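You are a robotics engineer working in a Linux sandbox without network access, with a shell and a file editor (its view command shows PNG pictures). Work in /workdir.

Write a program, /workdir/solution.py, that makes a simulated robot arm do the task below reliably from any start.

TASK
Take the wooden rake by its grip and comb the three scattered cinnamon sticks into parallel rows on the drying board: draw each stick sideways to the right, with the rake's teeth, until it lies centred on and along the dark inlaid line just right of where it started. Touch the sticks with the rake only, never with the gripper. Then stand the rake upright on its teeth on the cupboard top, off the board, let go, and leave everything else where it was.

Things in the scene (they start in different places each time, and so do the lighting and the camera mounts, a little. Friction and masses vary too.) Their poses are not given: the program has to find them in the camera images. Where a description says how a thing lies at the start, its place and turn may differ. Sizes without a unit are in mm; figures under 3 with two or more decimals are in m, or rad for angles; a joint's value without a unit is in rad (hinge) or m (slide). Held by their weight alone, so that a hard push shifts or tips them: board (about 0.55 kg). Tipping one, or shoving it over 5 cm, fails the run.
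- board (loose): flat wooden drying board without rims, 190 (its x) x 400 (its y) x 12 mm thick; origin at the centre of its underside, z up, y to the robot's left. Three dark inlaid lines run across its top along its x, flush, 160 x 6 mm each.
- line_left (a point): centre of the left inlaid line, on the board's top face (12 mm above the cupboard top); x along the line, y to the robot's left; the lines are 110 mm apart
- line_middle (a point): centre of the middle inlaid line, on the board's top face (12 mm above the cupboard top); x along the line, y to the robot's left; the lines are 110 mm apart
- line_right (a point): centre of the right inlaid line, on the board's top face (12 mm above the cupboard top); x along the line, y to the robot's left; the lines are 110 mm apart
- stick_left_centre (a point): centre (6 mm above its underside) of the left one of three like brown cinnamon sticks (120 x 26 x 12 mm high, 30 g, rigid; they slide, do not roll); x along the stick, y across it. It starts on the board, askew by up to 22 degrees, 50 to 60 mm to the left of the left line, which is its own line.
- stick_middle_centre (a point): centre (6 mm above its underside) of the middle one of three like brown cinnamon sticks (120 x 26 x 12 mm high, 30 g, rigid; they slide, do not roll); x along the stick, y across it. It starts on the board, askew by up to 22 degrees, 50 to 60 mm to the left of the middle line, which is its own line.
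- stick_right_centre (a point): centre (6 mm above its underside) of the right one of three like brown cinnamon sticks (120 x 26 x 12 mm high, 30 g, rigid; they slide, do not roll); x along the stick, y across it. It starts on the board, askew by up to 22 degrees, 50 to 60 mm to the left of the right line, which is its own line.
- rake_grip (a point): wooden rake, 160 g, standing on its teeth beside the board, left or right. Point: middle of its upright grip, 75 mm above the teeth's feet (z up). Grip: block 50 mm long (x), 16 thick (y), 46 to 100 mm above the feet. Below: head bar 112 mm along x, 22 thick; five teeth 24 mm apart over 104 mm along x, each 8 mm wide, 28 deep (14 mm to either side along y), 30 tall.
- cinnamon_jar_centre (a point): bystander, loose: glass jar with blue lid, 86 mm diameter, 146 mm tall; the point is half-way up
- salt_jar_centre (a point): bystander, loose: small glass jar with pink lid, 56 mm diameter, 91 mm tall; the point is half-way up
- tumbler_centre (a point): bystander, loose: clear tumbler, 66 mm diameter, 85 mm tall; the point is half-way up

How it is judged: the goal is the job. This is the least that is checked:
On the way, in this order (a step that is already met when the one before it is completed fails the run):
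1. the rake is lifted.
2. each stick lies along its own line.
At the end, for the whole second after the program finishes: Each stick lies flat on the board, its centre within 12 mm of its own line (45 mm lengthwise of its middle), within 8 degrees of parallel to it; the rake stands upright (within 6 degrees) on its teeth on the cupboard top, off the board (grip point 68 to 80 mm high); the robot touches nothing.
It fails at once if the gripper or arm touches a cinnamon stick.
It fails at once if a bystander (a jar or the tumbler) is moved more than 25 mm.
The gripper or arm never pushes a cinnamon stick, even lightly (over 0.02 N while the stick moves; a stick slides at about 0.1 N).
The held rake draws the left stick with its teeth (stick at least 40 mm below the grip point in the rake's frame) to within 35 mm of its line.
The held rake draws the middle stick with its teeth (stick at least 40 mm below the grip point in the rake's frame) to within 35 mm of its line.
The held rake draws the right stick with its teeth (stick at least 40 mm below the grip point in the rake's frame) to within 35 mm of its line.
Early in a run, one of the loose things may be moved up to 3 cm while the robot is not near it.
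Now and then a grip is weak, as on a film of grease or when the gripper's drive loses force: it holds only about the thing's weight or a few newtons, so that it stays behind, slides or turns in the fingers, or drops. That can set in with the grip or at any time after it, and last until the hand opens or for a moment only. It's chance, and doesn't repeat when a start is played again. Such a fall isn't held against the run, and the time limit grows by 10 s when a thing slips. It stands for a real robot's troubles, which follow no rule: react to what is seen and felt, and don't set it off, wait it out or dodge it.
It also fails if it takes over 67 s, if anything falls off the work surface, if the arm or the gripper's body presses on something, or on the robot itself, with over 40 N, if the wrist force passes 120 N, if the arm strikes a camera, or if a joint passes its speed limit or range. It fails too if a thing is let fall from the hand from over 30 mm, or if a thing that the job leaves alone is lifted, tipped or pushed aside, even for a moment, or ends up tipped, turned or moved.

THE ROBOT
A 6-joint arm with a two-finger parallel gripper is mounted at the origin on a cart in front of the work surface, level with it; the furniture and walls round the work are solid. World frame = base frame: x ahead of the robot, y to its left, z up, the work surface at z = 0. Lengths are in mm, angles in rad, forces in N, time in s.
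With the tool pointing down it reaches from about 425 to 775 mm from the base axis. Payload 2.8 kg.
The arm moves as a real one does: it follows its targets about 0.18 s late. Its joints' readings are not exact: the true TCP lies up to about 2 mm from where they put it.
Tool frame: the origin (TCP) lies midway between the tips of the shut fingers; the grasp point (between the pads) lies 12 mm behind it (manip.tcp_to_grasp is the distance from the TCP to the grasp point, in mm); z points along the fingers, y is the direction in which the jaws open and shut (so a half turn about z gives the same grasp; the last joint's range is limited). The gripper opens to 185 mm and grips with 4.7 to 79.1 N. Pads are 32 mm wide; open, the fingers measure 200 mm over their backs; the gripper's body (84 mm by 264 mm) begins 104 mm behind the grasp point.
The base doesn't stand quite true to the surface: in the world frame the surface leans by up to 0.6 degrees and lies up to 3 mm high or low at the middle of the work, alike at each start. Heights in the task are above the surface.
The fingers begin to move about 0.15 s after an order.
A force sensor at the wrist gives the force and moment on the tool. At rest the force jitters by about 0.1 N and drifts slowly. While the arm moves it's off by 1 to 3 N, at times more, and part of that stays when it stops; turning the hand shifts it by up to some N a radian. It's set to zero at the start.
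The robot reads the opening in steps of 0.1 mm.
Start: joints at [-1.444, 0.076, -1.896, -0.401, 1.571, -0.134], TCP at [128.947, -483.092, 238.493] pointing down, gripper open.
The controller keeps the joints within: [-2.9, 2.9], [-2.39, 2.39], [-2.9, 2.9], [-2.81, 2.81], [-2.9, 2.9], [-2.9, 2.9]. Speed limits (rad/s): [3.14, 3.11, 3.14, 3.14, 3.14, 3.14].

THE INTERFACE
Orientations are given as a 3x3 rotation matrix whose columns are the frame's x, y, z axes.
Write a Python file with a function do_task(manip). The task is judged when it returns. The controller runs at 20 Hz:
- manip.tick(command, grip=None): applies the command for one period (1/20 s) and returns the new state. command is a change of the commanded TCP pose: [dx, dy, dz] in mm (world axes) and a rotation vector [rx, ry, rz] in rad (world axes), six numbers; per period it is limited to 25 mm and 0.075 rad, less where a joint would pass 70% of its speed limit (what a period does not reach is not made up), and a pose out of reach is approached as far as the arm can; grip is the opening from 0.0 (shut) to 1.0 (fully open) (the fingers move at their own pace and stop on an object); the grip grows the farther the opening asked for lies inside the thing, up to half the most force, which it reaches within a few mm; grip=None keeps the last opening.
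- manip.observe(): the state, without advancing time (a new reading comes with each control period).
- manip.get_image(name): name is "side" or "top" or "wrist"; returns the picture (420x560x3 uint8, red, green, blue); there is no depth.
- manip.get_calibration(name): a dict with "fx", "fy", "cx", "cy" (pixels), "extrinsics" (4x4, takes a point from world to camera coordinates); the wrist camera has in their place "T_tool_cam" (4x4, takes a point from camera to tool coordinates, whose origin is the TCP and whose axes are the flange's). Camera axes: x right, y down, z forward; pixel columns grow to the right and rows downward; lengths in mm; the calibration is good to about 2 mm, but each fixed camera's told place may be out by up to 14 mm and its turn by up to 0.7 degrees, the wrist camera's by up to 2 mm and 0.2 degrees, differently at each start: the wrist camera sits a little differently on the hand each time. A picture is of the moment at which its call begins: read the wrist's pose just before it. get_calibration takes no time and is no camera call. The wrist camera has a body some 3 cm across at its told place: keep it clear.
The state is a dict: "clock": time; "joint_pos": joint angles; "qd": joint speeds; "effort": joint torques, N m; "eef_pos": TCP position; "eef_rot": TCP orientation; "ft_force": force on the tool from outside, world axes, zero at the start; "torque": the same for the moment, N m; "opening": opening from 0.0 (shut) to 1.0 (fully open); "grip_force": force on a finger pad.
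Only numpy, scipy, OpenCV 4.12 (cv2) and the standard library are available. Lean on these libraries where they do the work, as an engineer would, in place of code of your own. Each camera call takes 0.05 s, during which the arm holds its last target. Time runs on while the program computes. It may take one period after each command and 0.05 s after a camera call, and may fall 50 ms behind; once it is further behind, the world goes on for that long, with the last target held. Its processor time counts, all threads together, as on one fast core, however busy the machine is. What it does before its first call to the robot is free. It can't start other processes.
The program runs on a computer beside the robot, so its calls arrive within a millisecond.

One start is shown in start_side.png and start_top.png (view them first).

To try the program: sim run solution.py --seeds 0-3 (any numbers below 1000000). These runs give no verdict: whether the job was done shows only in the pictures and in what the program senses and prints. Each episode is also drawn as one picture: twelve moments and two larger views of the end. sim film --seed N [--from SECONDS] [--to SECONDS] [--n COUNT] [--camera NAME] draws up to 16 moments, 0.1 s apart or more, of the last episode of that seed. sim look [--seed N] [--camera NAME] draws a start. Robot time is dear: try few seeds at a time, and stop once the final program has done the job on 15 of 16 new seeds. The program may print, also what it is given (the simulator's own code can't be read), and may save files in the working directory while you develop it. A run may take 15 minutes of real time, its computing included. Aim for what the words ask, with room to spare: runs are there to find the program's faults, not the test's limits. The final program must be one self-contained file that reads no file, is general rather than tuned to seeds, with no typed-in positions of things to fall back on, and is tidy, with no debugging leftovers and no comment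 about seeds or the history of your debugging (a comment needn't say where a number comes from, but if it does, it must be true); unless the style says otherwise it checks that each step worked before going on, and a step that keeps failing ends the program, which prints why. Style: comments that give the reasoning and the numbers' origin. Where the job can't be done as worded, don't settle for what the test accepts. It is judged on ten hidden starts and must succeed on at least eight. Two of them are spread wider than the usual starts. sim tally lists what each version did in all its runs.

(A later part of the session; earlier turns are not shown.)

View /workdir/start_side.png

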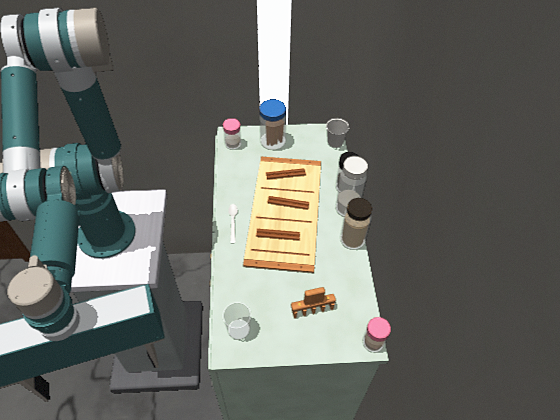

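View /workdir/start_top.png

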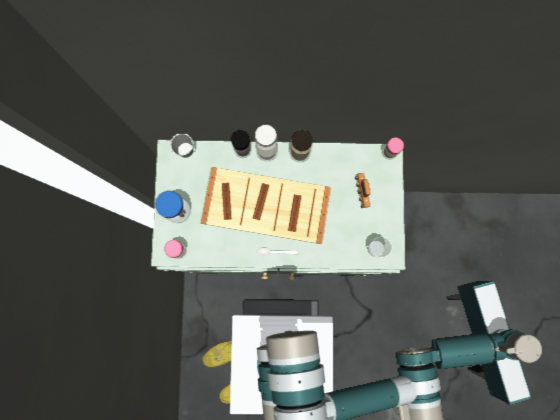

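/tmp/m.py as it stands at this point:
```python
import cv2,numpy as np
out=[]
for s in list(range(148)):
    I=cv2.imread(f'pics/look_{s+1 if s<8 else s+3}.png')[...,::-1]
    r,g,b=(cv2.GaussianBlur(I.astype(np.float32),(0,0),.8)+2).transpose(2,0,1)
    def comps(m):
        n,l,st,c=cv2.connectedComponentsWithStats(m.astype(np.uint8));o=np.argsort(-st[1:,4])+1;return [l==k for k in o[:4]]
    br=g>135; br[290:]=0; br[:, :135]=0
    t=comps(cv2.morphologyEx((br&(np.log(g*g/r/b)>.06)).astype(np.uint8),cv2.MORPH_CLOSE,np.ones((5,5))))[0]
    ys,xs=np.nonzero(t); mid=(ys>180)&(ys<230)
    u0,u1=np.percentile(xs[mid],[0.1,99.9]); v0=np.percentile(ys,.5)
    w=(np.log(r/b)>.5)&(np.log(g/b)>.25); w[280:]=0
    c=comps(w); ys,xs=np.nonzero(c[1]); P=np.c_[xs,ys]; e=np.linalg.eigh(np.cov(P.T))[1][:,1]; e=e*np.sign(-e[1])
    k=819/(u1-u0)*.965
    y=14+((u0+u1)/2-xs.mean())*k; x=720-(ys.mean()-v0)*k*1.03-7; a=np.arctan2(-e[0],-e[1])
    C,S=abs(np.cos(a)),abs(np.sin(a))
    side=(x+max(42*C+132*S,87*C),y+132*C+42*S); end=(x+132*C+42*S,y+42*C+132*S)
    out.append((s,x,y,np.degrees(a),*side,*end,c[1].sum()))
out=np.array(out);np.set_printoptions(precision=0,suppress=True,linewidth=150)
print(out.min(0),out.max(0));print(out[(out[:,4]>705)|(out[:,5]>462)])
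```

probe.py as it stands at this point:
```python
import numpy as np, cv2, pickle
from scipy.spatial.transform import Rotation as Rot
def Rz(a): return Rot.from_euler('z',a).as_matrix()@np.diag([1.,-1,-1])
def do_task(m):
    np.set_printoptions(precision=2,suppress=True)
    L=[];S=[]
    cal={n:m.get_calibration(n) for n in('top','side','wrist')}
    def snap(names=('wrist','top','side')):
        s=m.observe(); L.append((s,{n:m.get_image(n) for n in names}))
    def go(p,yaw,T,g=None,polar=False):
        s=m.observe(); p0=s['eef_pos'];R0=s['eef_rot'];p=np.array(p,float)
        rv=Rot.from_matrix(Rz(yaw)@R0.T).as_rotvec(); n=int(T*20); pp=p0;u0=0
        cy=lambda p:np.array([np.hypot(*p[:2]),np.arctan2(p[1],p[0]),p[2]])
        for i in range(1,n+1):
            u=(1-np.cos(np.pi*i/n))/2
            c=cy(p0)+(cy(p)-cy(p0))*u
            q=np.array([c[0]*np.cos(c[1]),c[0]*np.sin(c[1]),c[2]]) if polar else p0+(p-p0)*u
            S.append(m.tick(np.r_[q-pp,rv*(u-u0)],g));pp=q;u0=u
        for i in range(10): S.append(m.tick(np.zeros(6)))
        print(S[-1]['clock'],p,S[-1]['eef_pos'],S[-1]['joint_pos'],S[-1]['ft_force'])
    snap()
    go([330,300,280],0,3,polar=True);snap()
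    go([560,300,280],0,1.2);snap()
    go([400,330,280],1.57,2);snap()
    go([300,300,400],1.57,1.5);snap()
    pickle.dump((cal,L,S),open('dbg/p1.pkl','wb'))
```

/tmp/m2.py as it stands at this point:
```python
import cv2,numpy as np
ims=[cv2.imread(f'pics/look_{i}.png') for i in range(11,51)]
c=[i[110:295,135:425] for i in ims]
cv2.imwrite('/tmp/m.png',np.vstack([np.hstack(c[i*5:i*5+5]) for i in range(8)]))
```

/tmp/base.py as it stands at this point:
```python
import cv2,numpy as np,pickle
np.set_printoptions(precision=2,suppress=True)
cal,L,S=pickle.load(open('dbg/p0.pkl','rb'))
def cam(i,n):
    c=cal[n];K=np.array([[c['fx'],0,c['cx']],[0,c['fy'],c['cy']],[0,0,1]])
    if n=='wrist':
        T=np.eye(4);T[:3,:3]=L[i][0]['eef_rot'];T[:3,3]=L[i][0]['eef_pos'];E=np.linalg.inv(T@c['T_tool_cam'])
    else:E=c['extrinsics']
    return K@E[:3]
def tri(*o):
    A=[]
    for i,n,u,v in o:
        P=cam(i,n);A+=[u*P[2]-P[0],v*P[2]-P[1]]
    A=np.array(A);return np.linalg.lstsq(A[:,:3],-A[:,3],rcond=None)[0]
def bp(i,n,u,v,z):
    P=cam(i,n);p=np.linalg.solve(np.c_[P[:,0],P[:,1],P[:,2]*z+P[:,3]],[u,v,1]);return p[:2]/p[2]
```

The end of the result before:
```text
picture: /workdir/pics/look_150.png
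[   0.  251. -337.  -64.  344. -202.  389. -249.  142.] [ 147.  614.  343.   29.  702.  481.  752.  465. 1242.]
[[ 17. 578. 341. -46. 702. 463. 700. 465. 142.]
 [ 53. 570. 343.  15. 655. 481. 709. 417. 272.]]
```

```bash
cd /workdir; sed -i 's/mid=(ys>180)&(ys<230)/mid=(ys>180)\&(ys<230)\&(np.log(g*g\/r\/b)[ys,xs]>.1)/; s/k=819\/(u1-u0)\*.965/k=3.14/' /tmp/m.py; echo "print(out[[3,23,0]]); print(np.sort(out[:,2])[-40:]); print(out[out[:,8]>450])" >> /tmp/m.py; python3 /tmp/m.py
```

```text
[   0.   74. -340.  -64.  167. -205.  212. -249.  142.] [ 147.  614.  345.   29.  700.  480.  753.  469. 1242.]
[[ 17. 576. 345. -46. 700. 467. 698. 469. 142.]
 [ 53. 571. 342.  15. 655. 480. 709. 416. 272.]]
[[   3.  512. -139.   23.  603.   -1.  650.  -48.  336.]
 [  23.  461. -154.  -15.  545.  -16.  600.  -79.  528.]
 [   0.  502. -118.  -25.  597.   19.  640.  -23.  379.]]
[101. 108. 109. 111. 112. 113. 113. 124. 127. 127. 130. 145. 148. 158. 160. 163. 167. 172. 179. 179. 188. 189. 192. 193. 196. 196. 199. 200. 222.
 223. 224. 236. 236. 243. 244. 248. 264. 310. 342. 345.]
[[  11.  557.  112.  -25.  650.  249.  694.  205.  476.]
 [  16.  517.  109.   10.  603.  247.  655.  173.  547.]
 [  23.  461. -154.  -15.  545.  -16.  600.  -79.  528.]
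 [  25.  541.  -62.   -5.  628.   73.  676.   -8.  883.]
 [  30.  533.  -41.    3.  620.   92.  667.    7.  704.]
 [  44.  509.  113.   -0.  596.  245.  641.  156.  525.]
 [  52.  487.  -70.  -35.  597.   62.  619.   39.  607.]
 [  62.  493. -100.   -6.  580.   35.  629.  -45.  600.]
 [  68.  538.  -60.   -7.  625.   76.  675.   -2.  582.]
 [  76.  528.  -35.  -21.  615.  103.  667.   51. 1188.]
 [  87.  529.  -24.    6.  615.  111.  664.   30.  741.]
 [ 110.  480.  236.    8.  566.  373.  616.  296. 1176.]
 [ 112.  503.  -49.   -9.  589.   89.  640.   15.  465.]
 [ 123.  512.   81.  -18.  595.  220.  650.  162.  466.]
 [ 124.  523.  -72.    8.  609.   64.  659.  -13.  605.]
 [ 132.  502. -187.   -9.  588.  -50.  639. -125. 1158.]
 [ 137.  481.  200.  -64.  618.  296.  578.  337. 1242.]]
```

```bash
cd /workdir; cat > /tmp/m.py <<E
import cv2,numpy as np
out=[];tab=[]
for s in list(range(148)):
    I=cv2.imread(f'pics/look_{s+1 if s<8 else s+3}.png')[...,::-1]
    r,g,b=np.log(cv2.GaussianBlur(I.astype(np.float32),(0,0),.8)+2).transpose(2,0,1)
    def comps(m):
        n,l,st,c=cv2.connectedComponentsWithStats(m.astype(np.uint8));o=np.argsort(-st[1:,4])+1;return [l==k for k in o[:4]]
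    br=(g>np.log(110))&(2*g-r-b>.08)&(g>r); br[290:]=0
    t=comps(br)[0]
    ys,xs=np.nonzero(t); mid=(ys>180)&(ys<230)
    u0,u1=np.percentile(xs[mid],[0.1,99.9]); v0=np.percentile(ys,.5)
    tb=[np.median(a[t]) for a in (r-g,g-b)]
    w=(r-b-sum(tb)>.27)&(g-b-tb[1]>.1); w[280:]=0
    c=comps(w); ys,xs=np.nonzero(c[1]); P=np.c_[xs,ys]; e=np.linalg.eigh(np.cov(P.T))[1][:,1]; e=e*np.sign(-e[1])
    tab.append([*tb,np.median((r-g)[c[0]])-tb[0],np.median((g-b)[c[0]])-tb[1],np.median((r-g)[c[1]])-tb[0],np.median((g-b)[c[1]])-tb[1],(I[t].max(1)>253).mean()])
    k=819/(u1-u0)*.965
    y=14+((u0+u1)/2-xs.mean())*k; x=720-(ys.mean()-v0)*k*1.03-7; a=np.arctan2(-e[0],-e[1])
    C,S=abs(np.cos(a)),abs(np.sin(a))
    side=(x+max(42*C+132*S,87*C),y+132*C+42*S); end=(x+132*C+42*S,y+42*C+132*S)
    out.append((s,x,y,np.degrees(a),*side,*end,c[1].sum(),c[0].sum(),u1-u0))
out=np.array(out);np.set_printoptions(precision=0,suppress=True,linewidth=150)
print(out.min(0),out.max(0));print(out[(out[:,4]>700)|(out[:,5]>462)])
np.set_printoptions(precision=2);print(np.min(tab,0),np.median(tab,0),np.max(tab,0))
E
python3 /tmp/m.py
```

```text
[   0.  372. -359.  -37.  457. -225.  510. -313.  266. 4961.  249.] [ 147.  721.  394.   41.  812.  528.  859.  468.  422. 7395.  263.]
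[[   0.  529.  351.   -7.  616.  487.  665.  409.  361. 7274.  262.]
 [   1.  709.  -47.  -10.  795.   90.  847.   16.  395. 7212.  257.]
 [   3.  530.  378.    5.  616.  513.  665.  430.  341. 6992.  253.]
 [   4.  710.  -44.   -4.  797.   90.  845.    7.  397. 7245.  255.]
 [   5.  716.  -39.  -14.  800.   99.  854.   34.  361. 6745.  254.]
 [   9.  708.  -51.   -8.  794.   86.  844.   10.  376. 7051.  251.]
 [  10.  389.  325.   20.  474.  463.  527.  410.  309. 6984.  253.]
 [  12.  704.  -57.   -9.  790.   80.  841.    5.  406. 7042.  250.]
 [  17.  558.  346.  -28.  656.  483.  694.  445.  276. 7315.  256.]
 [  19.  523.  335.    1.  610.  468.  656.  379.  318. 7033.  257.]
 [  23.  504.  393.    1.  591.  525.  637.  437.  356. 7068.  255.]
 [  24.  717.  -49.   -8.  803.   87.  854.   10.  336. 5699.  255.]
 [  27.  708.  -56.  -11.  793.   82.  845.   10.  371. 6945.  251.]
 [  28.  721.  -47.   -1.  808.   85.  853.   -4.  321. 7220.  258.]
 [  31.  718.  -48.  -22.  807.   91.  856.   41.  306. 6859.  255.]
 [  33.  716.  -45.  -23.  806.   93.  854.   44.  318. 7129.  252.]
 [  37.  708.  -56.   -6.  794.   80.  843.    0.  408. 7030.  251.]
 [  39.  712.  -43.    2.  799.   90.  845.    3.  313. 7122.  252.]
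 [  40.  441.  394.   -4.  528.  528.  576.  445.  341. 7202.  255.]
 [  42.  617. -262.    8.  703. -125.  753. -201.  310. 7180.  253.]
 [  47.  372.  371.  -12.  457.  509.  510.  439.  378. 7294.  260.]
 [  49.  467.  374.  -25.  561.  511.  604.  468.  349. 7139.  258.]
 [  51.  717.  -58.  -26.  812.   79.  854.   38.  346. 7138.  254.]
 [  53.  567.  343.   14.  652.  481.  706.  416.  322. 7156.  251.]
 [  55.  711.  -48.   -9.  797.   89.  848.   14.  401. 7210.  255.]
 [  57.  464.  360.    7.  550.  496.  600.  417.  332. 7066.  252.]
 [  59.  713.  -48.   -7.  799.   88.  849.    9.  366. 7029.  252.]
 [  61.  719.  -47.    0.  806.   86.  852.   -4.  309. 7227.  254.]
 [  64.  708.  -55.   -7.  795.   81.  844.    2.  422. 6485.  257.]
 [  65.  712.  -48.  -19.  795.   90.  850.   35.  333. 7177.  254.]
 [  67.  465.  367.   14.  550.  505.  604.  440.  339. 7039.  255.]
 [  68.  559.  344.   25.  653.  481.  696.  438.  286. 7142.  251.]
 [  73.  708.  -45.   -7.  795.   91.  844.   13.  400. 7076.  257.]
 [  78.  712.  -43.  -12.  797.   95.  850.   25.  378. 7214.  259.]
 [  82.  708.  -58.   -9.  794.   79.  845.    3.  391. 7014.  253.]
 [  83.  575.  353.   11.  661.  490.  713.  419.  305. 7209.  256.]
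 [  84.  705.  -52.  -15.  789.   87.  843.   23.  402. 7286.  258.]
 [  85.  495.  358.  -16.  578.  496.  633.  435.  337. 7134.  258.]
 [  91.  714.  -58.   -7.  801.   78.  850.   -1.  321. 7210.  257.]
 [  92.  535.  381.   -0.  622.  513.  667.  424.  329. 7058.  254.]
 [  94.  603.  243.  -28.  702.  379.  739.  342.  332. 7098.  252.]
 [  97.  550.  337.  -12.  635.  475.  688.  406.  343. 7244.  256.]
 [  99.  709.  -54.  -14.  793.   85.  847.   20.  371. 6999.  251.]
 [ 101.  708.  -57.  -16.  792.   81.  847.   20.  357. 6775.  249.]
 [ 103.  721.  -50.  -14.  805.   88.  859.   22.  312. 6905.  251.]
 [ 105.  718.  -41.    3.  805.   93.  852.    8.  316. 6549.  255.]
 [ 106.  558.  372.   19.  640.  510.  696.  454.  337. 7216.  260.]
 [ 107.  705.  -46.   -2.  792.   87.  839.    0.  375. 7093.  256.]
 [ 109.  457.  374.    4.  544.  509.  592.  426.  353. 7325.  262.]
 [ 112.  709.  -46.    5.  796.   89.  844.    6.  323. 7158.  253.]
 [ 113.  704.  -48.   -8.  790.   88.  840.   12.  342. 6878.  258.]
 [ 114.  710.  -48.   -6.  796.   88.  845.    8.  393. 5538.  255.]
 [ 115.  707.  -50.   -6.  794.   85.  843.    4.  392. 7120.  253.]
 [ 120.  716.  -41.  -18.  799.   97.  855.   40.  321. 7003.  258.]
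 [ 124.  454.  375.  -21.  541.  513.  592.  462.  359. 7163.  252.]
 [ 129.  700.  -58.  -12.  785.   79.  838.   10.  410. 7171.  255.]
 [ 130.  459.  354.    7.  545.  491.  595.  413.  348. 7081.  253.]
 [ 131.  705.  -55.  -10.  791.   82.  842.    9.  408. 7000.  251.]
 [ 136.  708.  -52.   -9.  794.   85.  845.   10.  345. 6990.  253.]
 [ 137.  466.  338.   20.  551.  476.  605.  423.  332. 7228.  255.]
 [ 138.  600.  360.   14.  684.  499.  738.  434.  290. 7019.  254.]
 [ 143.  406.  364.   10.  492.  501.  543.  427.  307. 6906.  252.]
 [ 145.  705.  -59.  -10.  790.   78.  842.    6.  412. 7031.  253.]
 [ 147.  719.  -41.  -20.  803.   97.  857.   43.  303. 7063.  258.]]
[-0.12  0.02  0.09  0.19  0.18  0.11  0.  ] [-0.07  0.07  0.18  0.25  0.35  0.26  0.  ] [-0.03  0.13  0.32  0.31  0.49  0.44  0.  ]
```

```bash
cd /workdir; python3 - <<'E'
s=open('probe.py').read()
a=s.index("    go([330,300"); b=s.index("    pickle.dump")
s=s[:a]+"""    def feel(d,n,thr=4):
        f0=m.observe()['ft_force']
        for i in range(n):
            s=m.tick(np.r_[d,0,0,0]);S.append(s)
            if np.linalg.norm(s['ft_force']-f0)>thr: break
        print('feel',i,s['eef_pos'],s['ft_force']-f0)
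        for i in range(3): S.append(m.tick(np.r_[-3*np.array(d),0,0,0]))
    go([540,-230,250],1.57,3,polar=True)
    go([580,-230,170],1.57,.8)
    feel([.6,0,0],70)
    go([520,-200,260],0,2);snap()
    go([390,325,170],0,2.5)
    feel([0,.6,0],60)
    go([520,280,260],0,1.2);snap()
    go([551,372,150],-1.57+.06,2,.45);snap()
    go([551,372,58],-1.57+.06,1);snap()
    for i in range(20): s=m.tick(np.zeros(6),0.);S.append(s);print(round(s['opening']*185,1),round(s['grip_force'],1),end='; ')
    snap()
    go([551,372,70],-1.57+.06,.5);snap()
    go([520,280,70],-1.57,1);
    go([520,280,58.5],-1.57,.6);
    go([520,280,58.5],-1.57,.3,.45);
    go([520,280,130],-1.57,.7);
    go([520,280,130],0,2,.3);snap()
    go([520,280,58],0,1);snap()
    go([520,280,58],0,.3,0.);snap()
    go([520,280,92],0,.6);snap()
    go([520,-75,92],0,2);snap()
    go([520,30,92],0,1);snap()
"""+s[b:].replace('p1','p2')
open('probe.py','w').write(s)
E
sim run probe.py --seeds 3
cat > /tmp/m.py <<E
import cv2,numpy as np,pickle
cal,L,S=pickle.load(open('dbg/p2.pkl','rb'))
W=[l[1]['wrist'] for l in L[3:]]+[L[-1][1]['side'],L[-1][1]['top']]
cv2.imwrite('/tmp/m.png',np.vstack([np.hstack(W[i*3:i*3+3]) for i in range(4)])[...,::-1])
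E
python3 /tmp/m.py
```

View /tmp/m.png

```text
seed 3: stopped at 5.91 s: the arm or the gripper's body pressed on something with over 40 N (gripper body/arm wrist3 on wall_x0_c0) (5.91 s)
  peaks (forces smoothed over 0.04 s; joint_speed as a share of its limit): {'wrist_N': 41.93, 'joint_speed': 0.32}
  printed:
    3.65 [ 540. -230.  250.] [ 539.96 -230.77  250.81] [-0.52  0.3  -1.57 -0.3   1.57 -2.09] [-0.43 -0.65 -0.27]
    4.95 [ 580. -230.  170.] [ 580.4  -229.59  170.69] [-0.48  0.48 -1.61 -0.52  1.57 -2.06] [-0.96 -0.12 -0.22]
    feel 17 [ 588.41 -229.92  169.85] [-32.05   4.77   4.71]
seed 3 drawn, picture: /workdir/pics/film_4_3.png
1 run
Traceback (most recent call last):
  File "/tmp/m.py", line 2, in <module>
    cal,L,S=pickle.load(open('dbg/p2.pkl','rb'))
                        ~~~~^^^^^^^^^^^^^^^^^^^
FileNotFoundError: [Errno 2] No such file or directory: 'dbg/p2.pkl'
```

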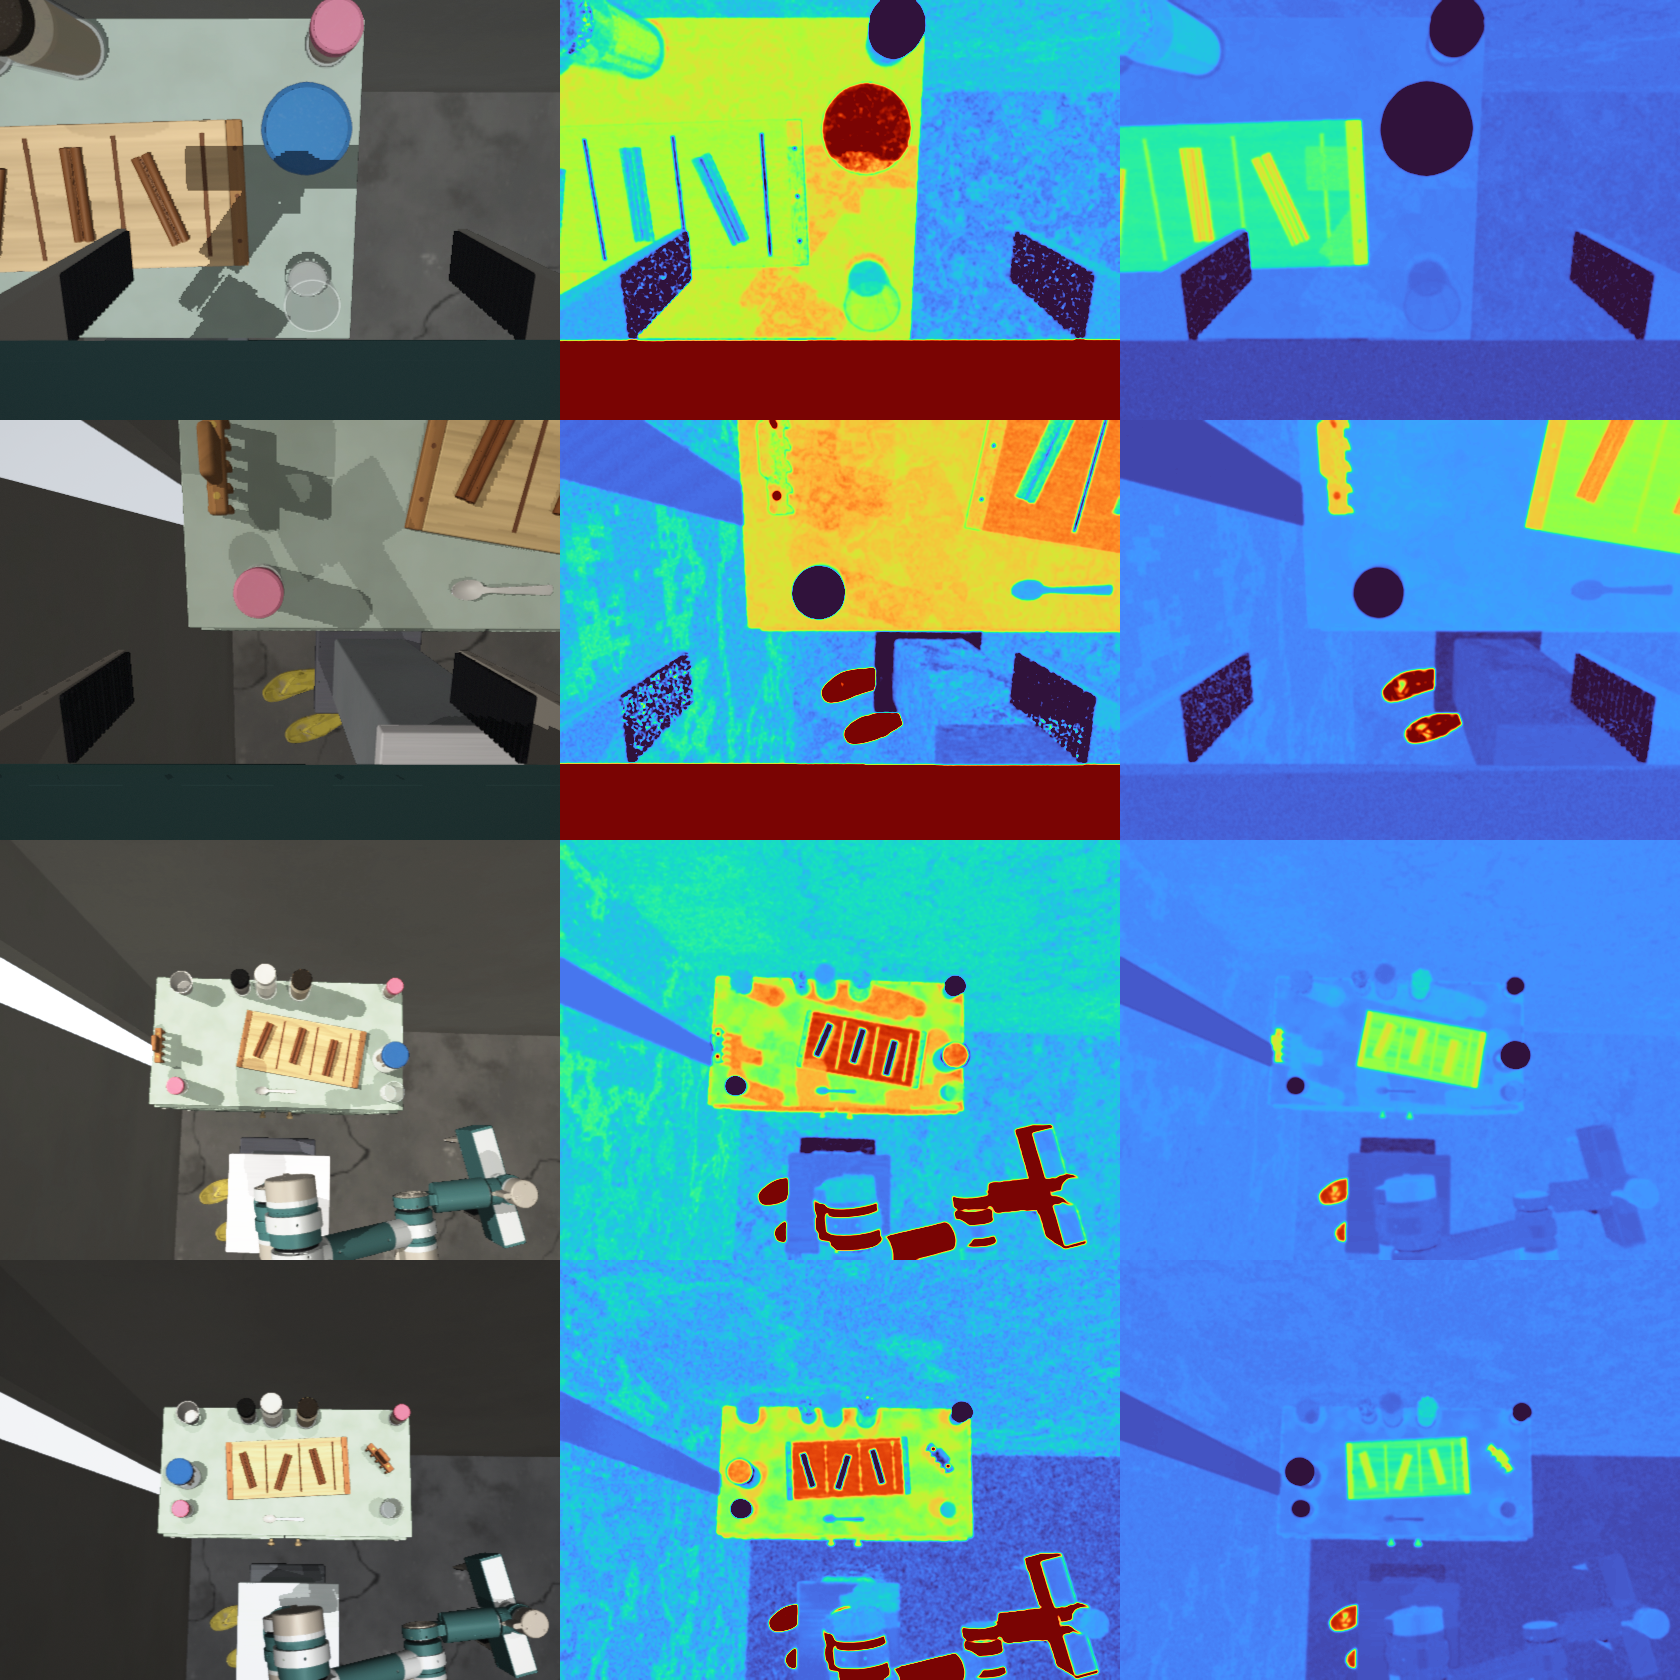

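```bash
cd /workdir; python3 - <<'E'
s=open('probe.py').read()
a=s.index("    go([540,-230"); b=s.index("    go([520,280,260]")
s=s[:a]+"""    snap()
    go([390,325,190],0,3.5,polar=True)
    feel([0,.15,0],170,3)
"""+s[b:]
s=s.replace("go([520,280,58.5],-1.57,.6);\n    go([520,280,58.5],-1.57,.3,.45);","go([520,280,62],-1.57,.6);feel([0,0,-.2],50,2)\n    go(m.observe()['eef_pos'],-1.57,.3,.45);")
s=s.replace("    go([520,30,92],0,1);snap()\n","    go([520,30,92],0,1);snap()\n    go([500,-185,92],0,1.5);go([500,-185,77],0,.6);feel([0,0,-.2],70,2);go([500,-185,92],0,.6);go([500,130,92],0,2);go([500,130,77],0,.6);feel([0,0,-.2],70,2)\n")
open('probe.py','w').write(s)
E
sim run probe.py --seeds 3; python3 /tmp/m.py
```

View /tmp/m.png

```text
seed 3: ran (48.9 s)
  peaks (forces smoothed over 0.04 s; joint_speed as a share of its limit): {'wrist_N': 16.38, 'joint_speed': 0.4}
  printed:
    4.3 [390. 325. 190.] [390.36 324.33 190.94] [ 0.56  0.16 -1.99 -0.58  1.57  0.56] [-0.19  0.02 -0.01]
    feel 169 [390.12 349.42 190.81] [-0.15 -0.19 -0.36]
    14.65 [520. 280. 260.] [519.6  279.48 260.05] [ 0.38  0.3  -1.54 -0.26  1.57  0.38] [-0.41 -0.26 -0.38]
    17.3 [551. 372. 150.] [551.1  371.67 150.03] [ 0.49  0.6  -1.47 -0.5   1.57  2.  ] [ 0.25 -0.15 -0.23]
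    18.95 [551. 372.  58.] [551.23 372.22  58.49] [ 0.49  0.75 -1.58 -0.76  1.57  2.  ] [ 0.01  0.11 -0.21]
    83.3 0.0; 83.3 0.0; 83.3 0.0; 79.2 0.0; 71.7 0.0; 62.8 0.0; 53.7 0.0; 49.9 39.5; 49.9 39.5; 49.9 39.5; 49.9 39.6; 49.9 39.6; 49.9 39.5; 49.9 39.5; 49.9 39.5; 49.9 39.6; 49.9 39.5; 49.9 39.5; 49.9 39.6; 49.9 39.5; 21.25 [551. 372.  70.] [550.78 371.85  69.61] [ 0.49  0.73 -1.57 -0.73  1.57  2.  ] [ 0.05 -0.16 -2.28]
    22.9 [520. 280.  70.] [520.13 280.32  70.08] [ 0.38  0.59 -1.88 -0.9   1.57  1.95] [-0.   -0.02 -2.18]
    24.0 [520. 280.  62.] [519.96 280.02  62.21] [ 0.38  0.6  -1.89 -0.92  1.57  1.95] [ 0.1   0.01 -2.18]
    feel 8 [520.23 279.81  61.21] [-0.54 -0.28  2.06]
    25.4 [520.4  279.89  61.14] [518.88 279.15  60.95] [ 0.38  0.61 -1.89 -0.92  1.57  1.95] [ 0.03  0.1  -0.19]
    26.6 [520. 280. 130.] [521.1  280.05 130.5 ] [ 0.38  0.46 -1.81 -0.7   1.57  1.95] [ 0.18 -0.17 -0.04]
    29.1 [520. 280. 130.] [520.68 279.92 130.93] [ 0.38  0.46 -1.81 -0.7   1.57  0.38] [-0.09  0.04 -0.3 ]
    30.75 [520. 280.  58.] [519.55 280.6   58.07] [ 0.38  0.61 -1.89 -0.94  1.57  0.38] [-0.11 -0.17 -0.19]
    31.7 [520. 280.  58.] [519.28 280.36  57.36] [ 0.38  0.61 -1.89 -0.94  1.57  0.38] [-0.24  0.02 -2.17]
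    32.95 [520. 280.  92.] [520.42 279.46  91.98] [ 0.38  0.54 -1.86 -0.83  1.57  0.38] [-0.19 -0.34 -2.01]
    35.6 [520. -75.  92.] [520.04 -74.84  92.24] [-0.27  0.41 -2.1  -0.95  1.57 -0.27] [-0.5  -0.14 -2.06]
    37.25 [520.  30.  92.] [519.47  29.71  91.9 ] [-0.07  0.4  -2.12 -0.95  1.57 -0.07] [-0.02  0.04 -2.13]
    39.4 [ 500. -185.   92.] [ 500.8  -184.29   92.18] [-0.48  0.43 -2.07 -0.93  1.57 -0.48] [-0.11  0.03 -1.96]
    40.5 [ 500. -185.   77.] [ 503.33 -187.42   80.64] [-0.48  0.47 -2.09 -0.99  1.57 -0.48] [ 0.83 -0.4  14.45]
    feel 9 [ 503.86 -187.84   79.91] [ 1.25 -0.84  1.44]
    42.25 [ 500. -185.   92.] [ 495.68 -182.79   88.83] [-0.48  0.43 -2.08 -0.92  1.57 -0.48] [-0.29 -0.27 -2.19]
    44.75 [500. 130.  92.] [500.35 129.98  92.34] [ 0.12  0.4  -2.13 -0.96  1.57  0.12] [-0.33 -0.2  -2.19]
    45.85 [500. 130.  77.] [500.12 130.31  77.18] [ 0.13  0.44 -2.15 -1.02  1.57  0.12] [-0.18  0.04 -2.12]
    feel 31 [500.28 130.32  71.54] [-0.47 -0.03  2.44]
seed 3 drawn, picture: /workdir/pics/film_5_3.png
1 run
```

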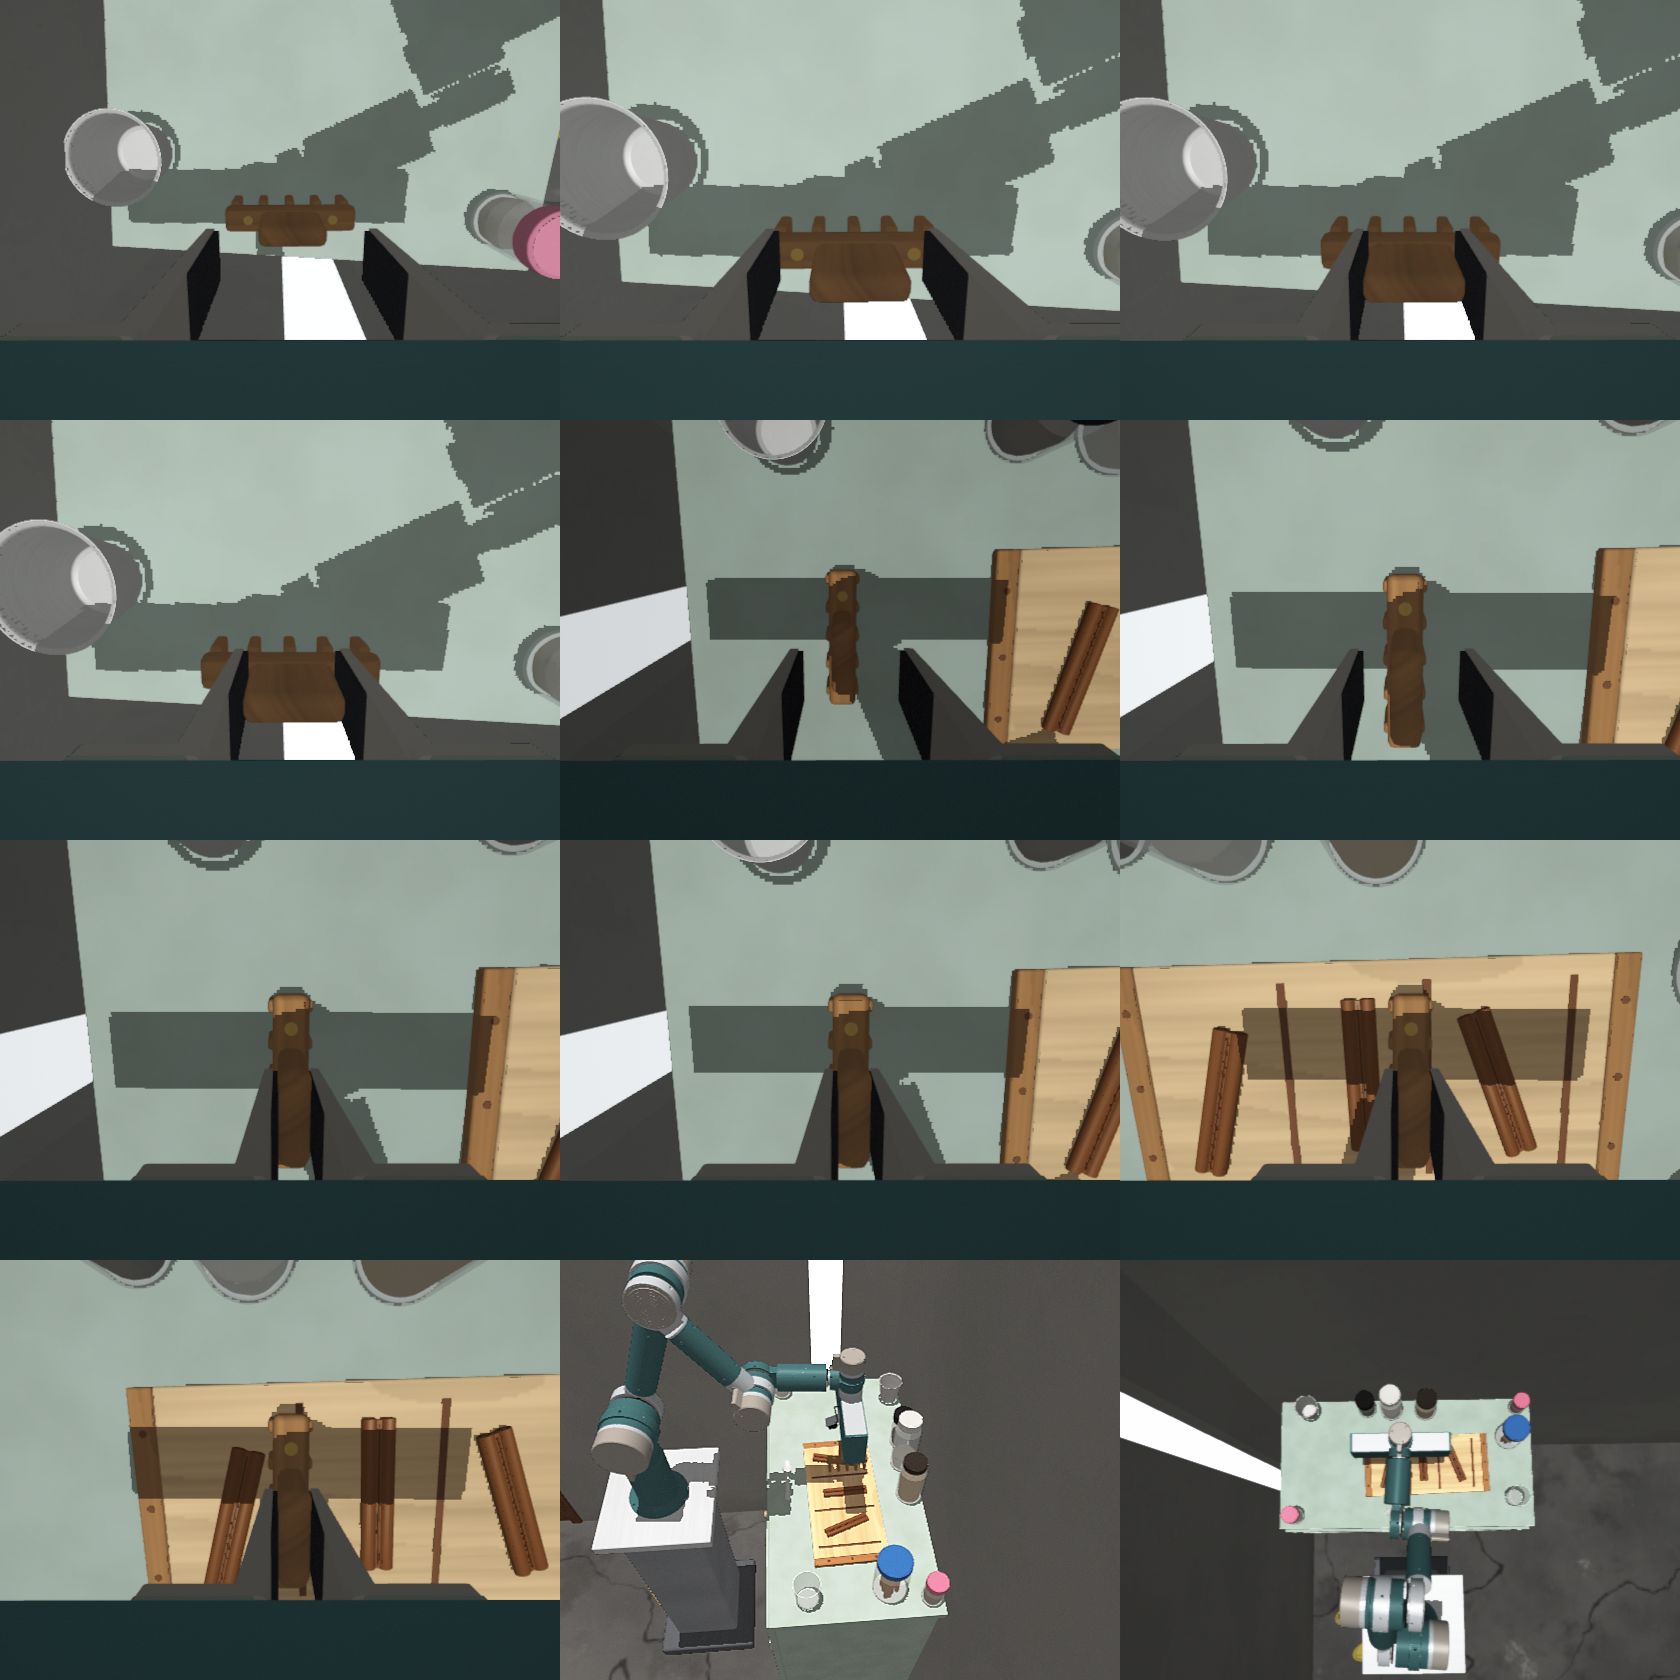

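```bash
cd /workdir; sed 's/p0.pkl/p2.pkl/' /tmp/base.py > /tmp/m.py; cat >> /tmp/m.py <<E
import matplotlib; matplotlib.use('Agg'); import matplotlib.pyplot as plt
E
python3 /tmp/m.py 2>&1 | tail -1
sed 's/p0.pkl/p2.pkl/' /tmp/base.py > /tmp/m.py; cat >> /tmp/m.py <<E
rows=[]
for i in (10,11,12):
  I=L[i][1]['wrist'][130:345,200:380]
  r,g,b=np.log(cv2.GaussianBlur(I.astype(np.float32),(0,0),.8)+2).transpose(2,0,1)
  f=lambda a,lo,hi:cv2.applyColorMap(np.clip((a-lo)/(hi-lo)*255,0,255).astype(np.uint8),cv2.COLORMAP_TURBO)
  rows.append(np.hstack([cv2.convertScaleAbs(I[...,::-1],alpha=1.8),f(2*g-r-b,-.1,.6),f(r-g,0,.7),f(g-b,0,.9)]))
cv2.imwrite('/tmp/m.png',cv2.resize(np.vstack(rows),None,fx=2.4,fy=2.4))
for s in S:
  if 31.7<s['clock']<35.6: print(round(s['clock'],2),s['eef_pos'],s['ft_force'],s['torque'],round(s['grip_force'],1))
print(bp(11,'wrist',291,189,92-58+46)-L[11][0]['eef_pos'][:2])
sv=L
cal,L,S=pickle.load(open('dbg/p0.pkl','rb'))
C=np.array([bp(2,'wrist',*p,12) for p in ((164,153),(484,143.5),(177,293))]);print(C,np.linalg.norm(C[1]-C[0]),np.linalg.norm(C[2]-C[0]))
ey=(C[0]-C[1])/np.linalg.norm(C[1]-C[0])
for p in((269,220),(354,220),(440,217),(185,222)):print((bp(2,'wrist',*p,12)-(C[0]+C[1])/2)@ey)
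E
python3 /tmp/m.py
```

View /tmp/m.png

```text
ModuleNotFoundError: No module named 'matplotlib'
31.9 [519.29 280.35  57.39] [-0.25  0.05 -2.14] [ 0.01 -0.01  0.  ] 39.5
31.95 [519.3  280.36  57.39] [-0.17  0.19 -2.02] [ 0.05 -0.    0.  ] 39.5
32.0 [519.34 280.23  57.36] [-0.16 -0.12 -2.13] [-0.01 -0.02  0.01] 39.5
32.05 [519.34 280.18  57.39] [ 0.21  0.27 -2.32] [ 0.04 -0.07  0.  ] 39.5
32.1 [518.51 279.9   57.58] [-0.3  -0.46 -3.07] [ 0.02 -0.04  0.  ] 39.5
32.15 [517.31 279.38  58.67] [-0.9  -0.22 -3.48] [0.   0.04 0.  ] 39.5
32.2 [516.88 279.21  61.51] [-1.58 -0.06 -3.77] [-0.01  0.05  0.  ] 39.5
32.25 [517.39 279.43  65.91] [-0.09 -0.57 -3.27] [-0.    0.01  0.  ] 39.5
32.3 [518.41 279.75  71.13] [ 0.48  0.41 -1.73] [ 0.02 -0.02 -0.  ] 39.5
32.35 [519.33 280.03  76.37] [-0.2  -0.52 -2.01] [ 0.02 -0.03  0.  ] 39.5
32.4 [519.96 280.29  81.11] [-0.6  -0.47 -1.91] [ 0.02 -0.01  0.  ] 39.5
32.45 [520.34 280.45  85.08] [-0.39 -0.49 -1.6 ] [ 0.01 -0.01  0.  ] 39.5
32.5 [520.55 280.54  88.15] [-0.19 -0.67 -1.91] [ 0.04  0.01 -0.  ] 39.5
32.55 [520.71 280.36  90.21] [-0.69 -0.32 -2.06] [ 0.02 -0.   -0.01] 39.5
32.6 [520.73 280.21  91.35] [-0.05 -0.73 -1.8 ] [ 0.01 -0.01 -0.  ] 39.5
32.65 [520.63 279.95  91.76] [-0.13 -0.31 -1.88] [ 0.   -0.   -0.01] 39.5
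32.7 [520.44 279.74  91.79] [-0.04 -0.18 -1.92] [0.01 0.   0.  ] 39.5
32.75 [520.34 279.57  91.73] [-0.34  0.06 -2.01] [ 0.01 -0.   -0.  ] 39.5
32.8 [520.32 279.52  91.75] [-0.44 -0.16 -2.08] [ 0.01 -0.    0.  ] 39.5
32.85 [520.33 279.45  91.78] [-0.43 -0.09 -2.18] [ 0.01 -0.01  0.01] 39.5
32.9 [520.35 279.45  91.83] [-0.13 -0.38 -2.1 ] [ 0.01 -0.01 -0.  ] 39.5
32.95 [520.42 279.46  91.98] [-0.19 -0.34 -2.01] [ 0.01 -0.01 -0.  ] 39.5
33.15 [520.54 279.51  92.26] [-0.23 -0.1  -2.1 ] [ 0.01 -0.01 -0.  ] 39.5
33.2 [520.57 279.49  92.32] [-0.38  0.17 -2.2 ] [ 0.02 -0.   -0.  ] 39.5
33.25 [520.71 279.28  92.46] [-0.24  0.46 -2.27] [0.05 0.02 0.  ] 39.5
33.3 [521.18 278.7   92.88] [-0.37  0.31 -2.01] [ 0.06  0.02 -0.  ] 39.5
33.35 [522.02 277.5   93.63] [ 0.31 -0.44 -1.25] [ 0.11 -0.06 -0.  ] 39.5
33.4 [522.32 275.2   93.97] [ 0.42 -0.08 -1.96] [ 0.09 -0.01 -0.  ] 39.5
33.45 [522.16 271.75  93.85] [ 0.5  -0.05 -1.89] [ 0.1  -0.02  0.  ] 39.5
33.5 [521.79 267.18  93.47] [-1.    0.11 -0.55] [ 0.09  0.   -0.  ] 39.5
33.55 [521.37 261.68  93.08] [ 0.41 -0.58 -0.77] [0.09 0.01 0.  ] 39.5
33.6 [521.11 255.16  92.77] [ 0.34  0.1  -2.3 ] [ 0.08 -0.   -0.  ] 39.5
33.65 [521.   247.82  92.64] [ 0.95  2.02 -2.15] [ 0.08 -0.   -0.  ] 39.5
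33.7 [520.98 239.6   92.6 ] [ 0.25  1.3  -2.84] [ 0.08 -0.    0.  ] 39.5
33.75 [521.03 230.56  92.61] [ 1.54  0.46 -2.05] [ 0.07 -0.01  0.  ] 39.5
33.8 [521.   220.75  92.56] [-0.51  0.71 -2.37] [ 0.06 -0.    0.  ] 39.5
33.85 [521.05 210.25  92.59] [-0.78  2.87 -2.55] [ 0.07 -0.    0.  ] 39.5
33.9 [521.08 199.11  92.57] [-0.56  1.09 -2.92] [ 0.06 -0.    0.  ] 39.5
33.95 [521.13 187.36  92.59] [-0.72 -0.17 -3.37] [ 0.05 -0.01 -0.  ] 39.5
34.0 [521.15 175.12  92.62] [ 1.29 -0.56 -1.01] [ 0.05 -0.    0.  ] 39.5
34.05 [521.13 162.41  92.59] [ 0.86 -0.25 -1.82] [ 0.04 -0.   -0.  ] 39.5
34.1 [521.11 149.38  92.61] [ 0.85 -0.61 -2.56] [ 0.03 -0.02 -0.  ] 39.5
34.15 [521.09 135.97  92.58] [-0.04 -1.11 -3.42] [ 0.02 -0.   -0.  ] 39.5
34.2 [521.07 122.39  92.6 ] [ 0.89 -1.31 -1.94] [ 0.02  0.   -0.01] 39.5
34.25 [521.02 108.69  92.58] [ 0.13  0.28 -2.6 ] [ 0.02 -0.    0.  ] 39.5
34.3 [520.96  94.93  92.56] [ 1.44 -1.22 -2.11] [ 0.01 -0.01  0.  ] 39.5
34.35 [520.94  81.19  92.58] [-0.16 -0.89 -2.57] [ 0.   -0.01 -0.  ] 39.5
34.4 [520.83  67.63  92.5 ] [-1.05 -1.3  -3.62] [-0.   -0.01 -0.  ] 39.5
34.45 [520.78  54.24  92.53] [-0.24 -1.27 -1.59] [-0.01 -0.   -0.01] 39.5
34.5 [520.72  41.16  92.55] [-0.45  0.92 -1.73] [-0.02  0.    0.01] 39.5
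34.55 [520.61  28.45  92.51] [ 0.23 -0.64 -2.63] [-0.03 -0.    0.  ] 39.5
34.6 [520.49  16.15  92.47] [-0.01  0.19 -1.87] [-0.03 -0.    0.  ] 39.5
34.65 [520.43   4.4   92.49] [ 0.18  0.1  -2.79] [-0.04 -0.01  0.  ] 39.5
34.7 [520.32  -6.76  92.47] [ 0.1  -0.71 -2.4 ] [-0.04 -0.03 -0.  ] 39.5
34.75 [520.09 -17.25  92.48] [-0.54 -0.69 -2.66] [-0.05 -0.01 -0.  ] 39.5
34.8 [519.66 -26.96  92.48] [-0.88 -0.36 -2.49] [-0.05 -0.02  0.  ] 39.5
34.85 [519.13 -35.83  92.46] [ 0.14 -0.45 -1.92] [-0.06 -0.   -0.  ] 39.5
34.9 [518.53 -43.85  92.49] [ 1.41  0.07 -1.04] [-0.07 -0.02 -0.  ] 39.5
34.95 [518.17 -50.99  92.71] [-0.51 -0.17 -2.16] [-0.06  0.08  0.  ] 39.5
35.0 [518.66 -57.26  93.3 ] [-0.25  0.03 -2.59] [-0.06  0.02  0.  ] 39.5
35.05 [519.52 -62.66  93.84] [-0.23  0.24 -1.74] [-0.08 -0.04 -0.  ] 39.5
35.1 [519.93 -66.89  93.84] [-0.21 -0.74 -1.26] [-0.08 -0.02  0.  ] 39.5
35.15 [520.04 -70.01  93.52] [-0.1  -0.69 -1.51] [-0.07 -0.01  0.  ] 39.5
35.2 [520.05 -72.09  93.16] [-0.31 -0.76 -2.65] [-0.06 -0.   -0.  ] 39.5
35.25 [519.99 -73.33  92.83] [-0.34 -0.18 -2.75] [-0.04  0.   -0.  ] 39.5
35.3 [519.93 -74.    92.57] [-0.38 -0.04 -1.88] [-0.02  0.   -0.01] 39.5
35.35 [519.94 -74.34  92.43] [ 0.09 -0.15 -2.03] [-0. -0. -0.] 39.5
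35.4 [519.97 -74.51  92.36] [-0.32  0.07 -2.08] [ 0. -0.  0.] 39.5
35.45 [520.01 -74.64  92.31] [-0.38  0.02 -2.07] [ 0.01 -0.   -0.  ] 39.5
35.5 [520.01 -74.69  92.28] [-0.53 -0.15 -2.05] [ 0.01 -0.    0.  ] 39.5
35.55 [520.07 -74.75  92.28] [-0.57  0.08 -1.86] [ 0.01 -0.    0.  ] 39.5
[36.86  0.58]
[[ 591.98  151.31]
 [ 603.16 -248.19]
 [ 403.15  146.41]] 399.6572206185852 188.89665637356683
71.29771836520861
-39.422595976642604
-151.1572912306575
180.96652757574861
```

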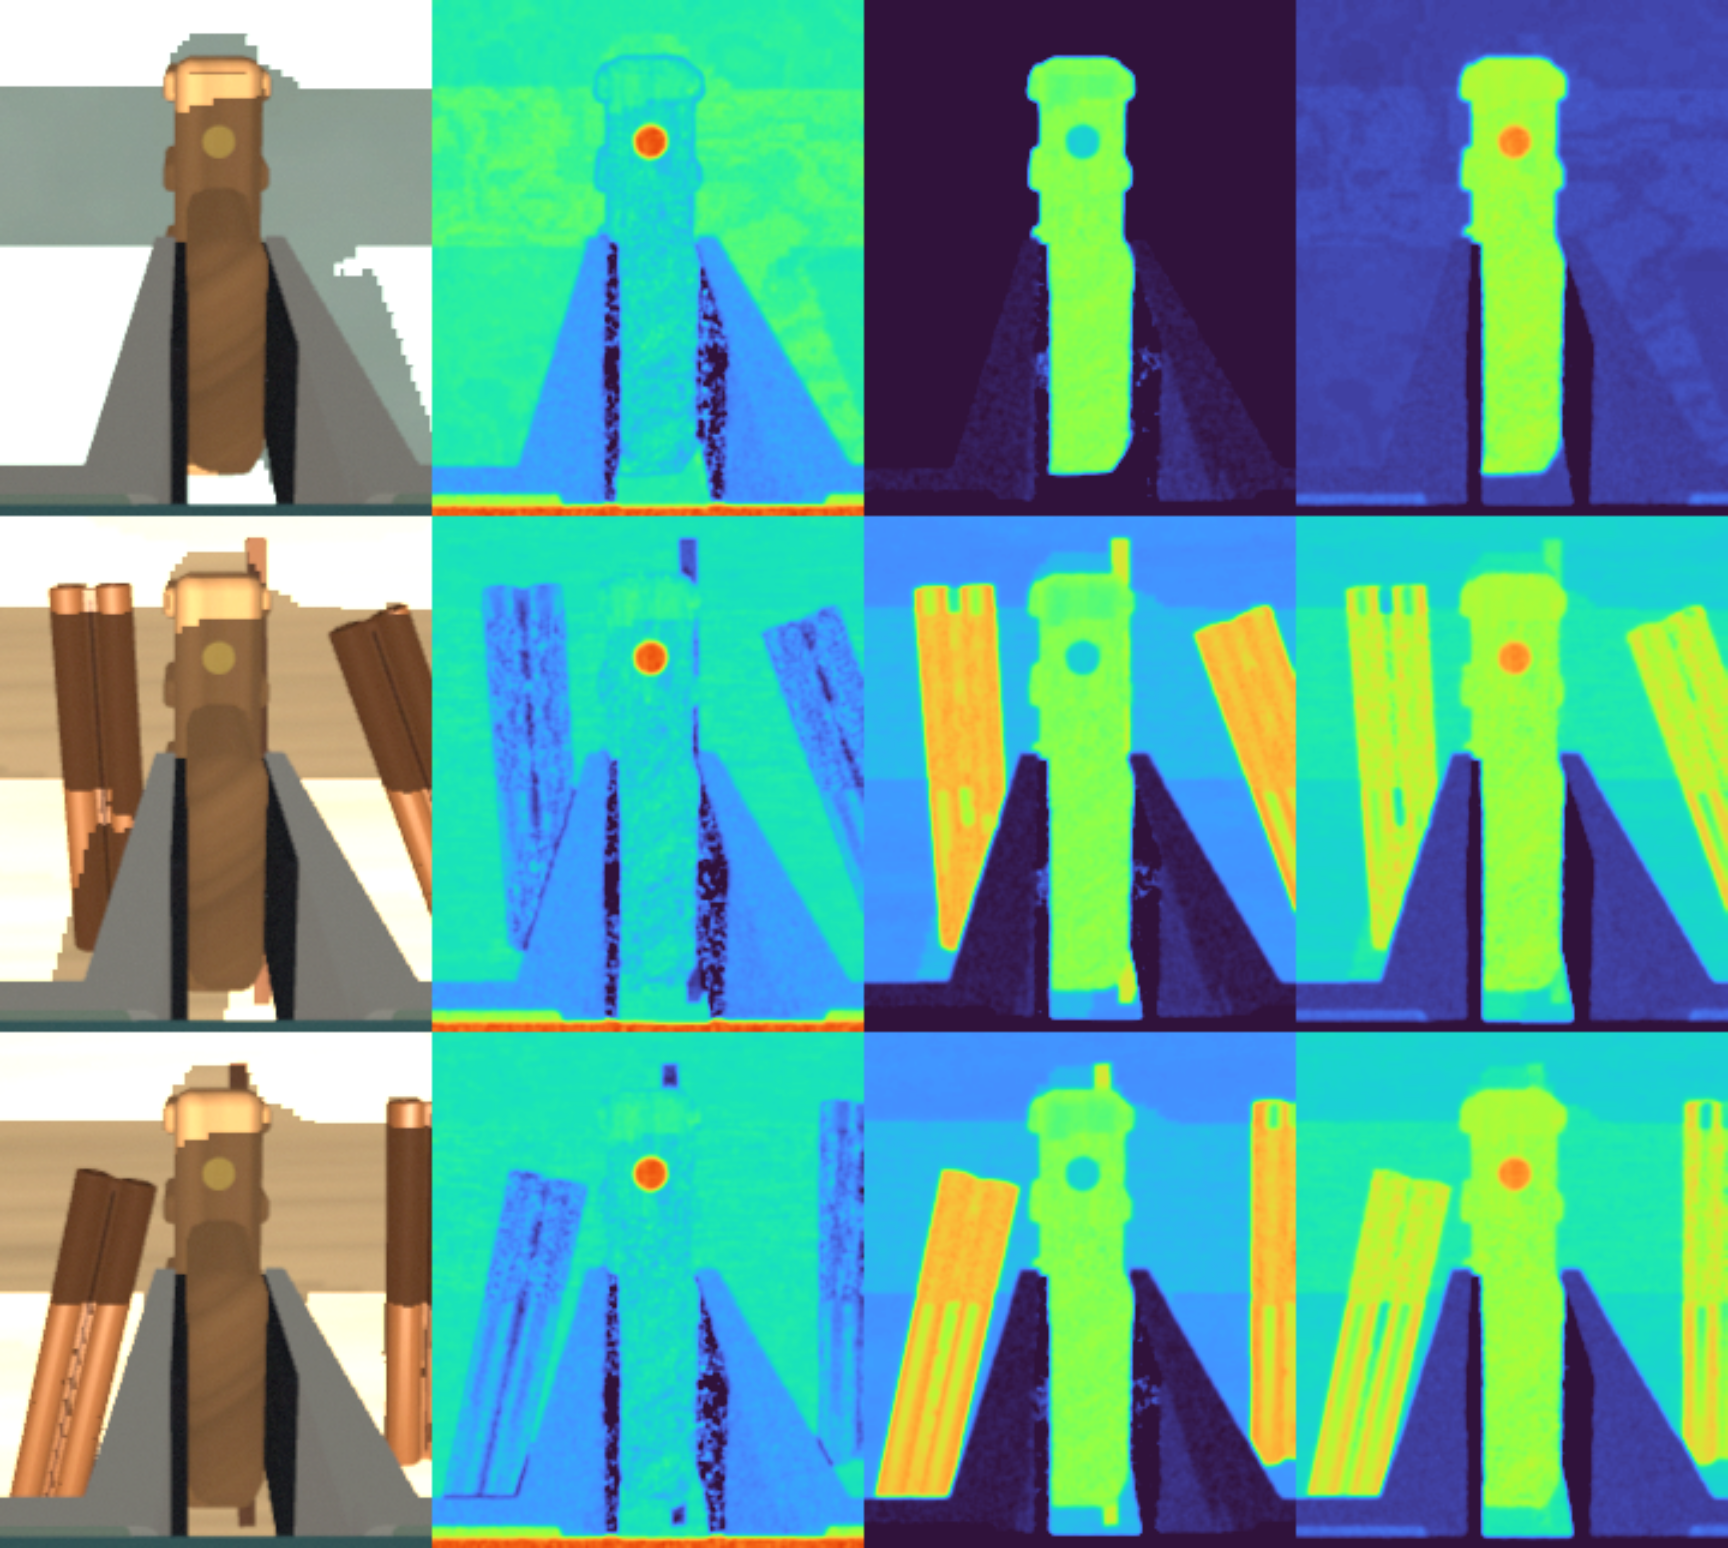

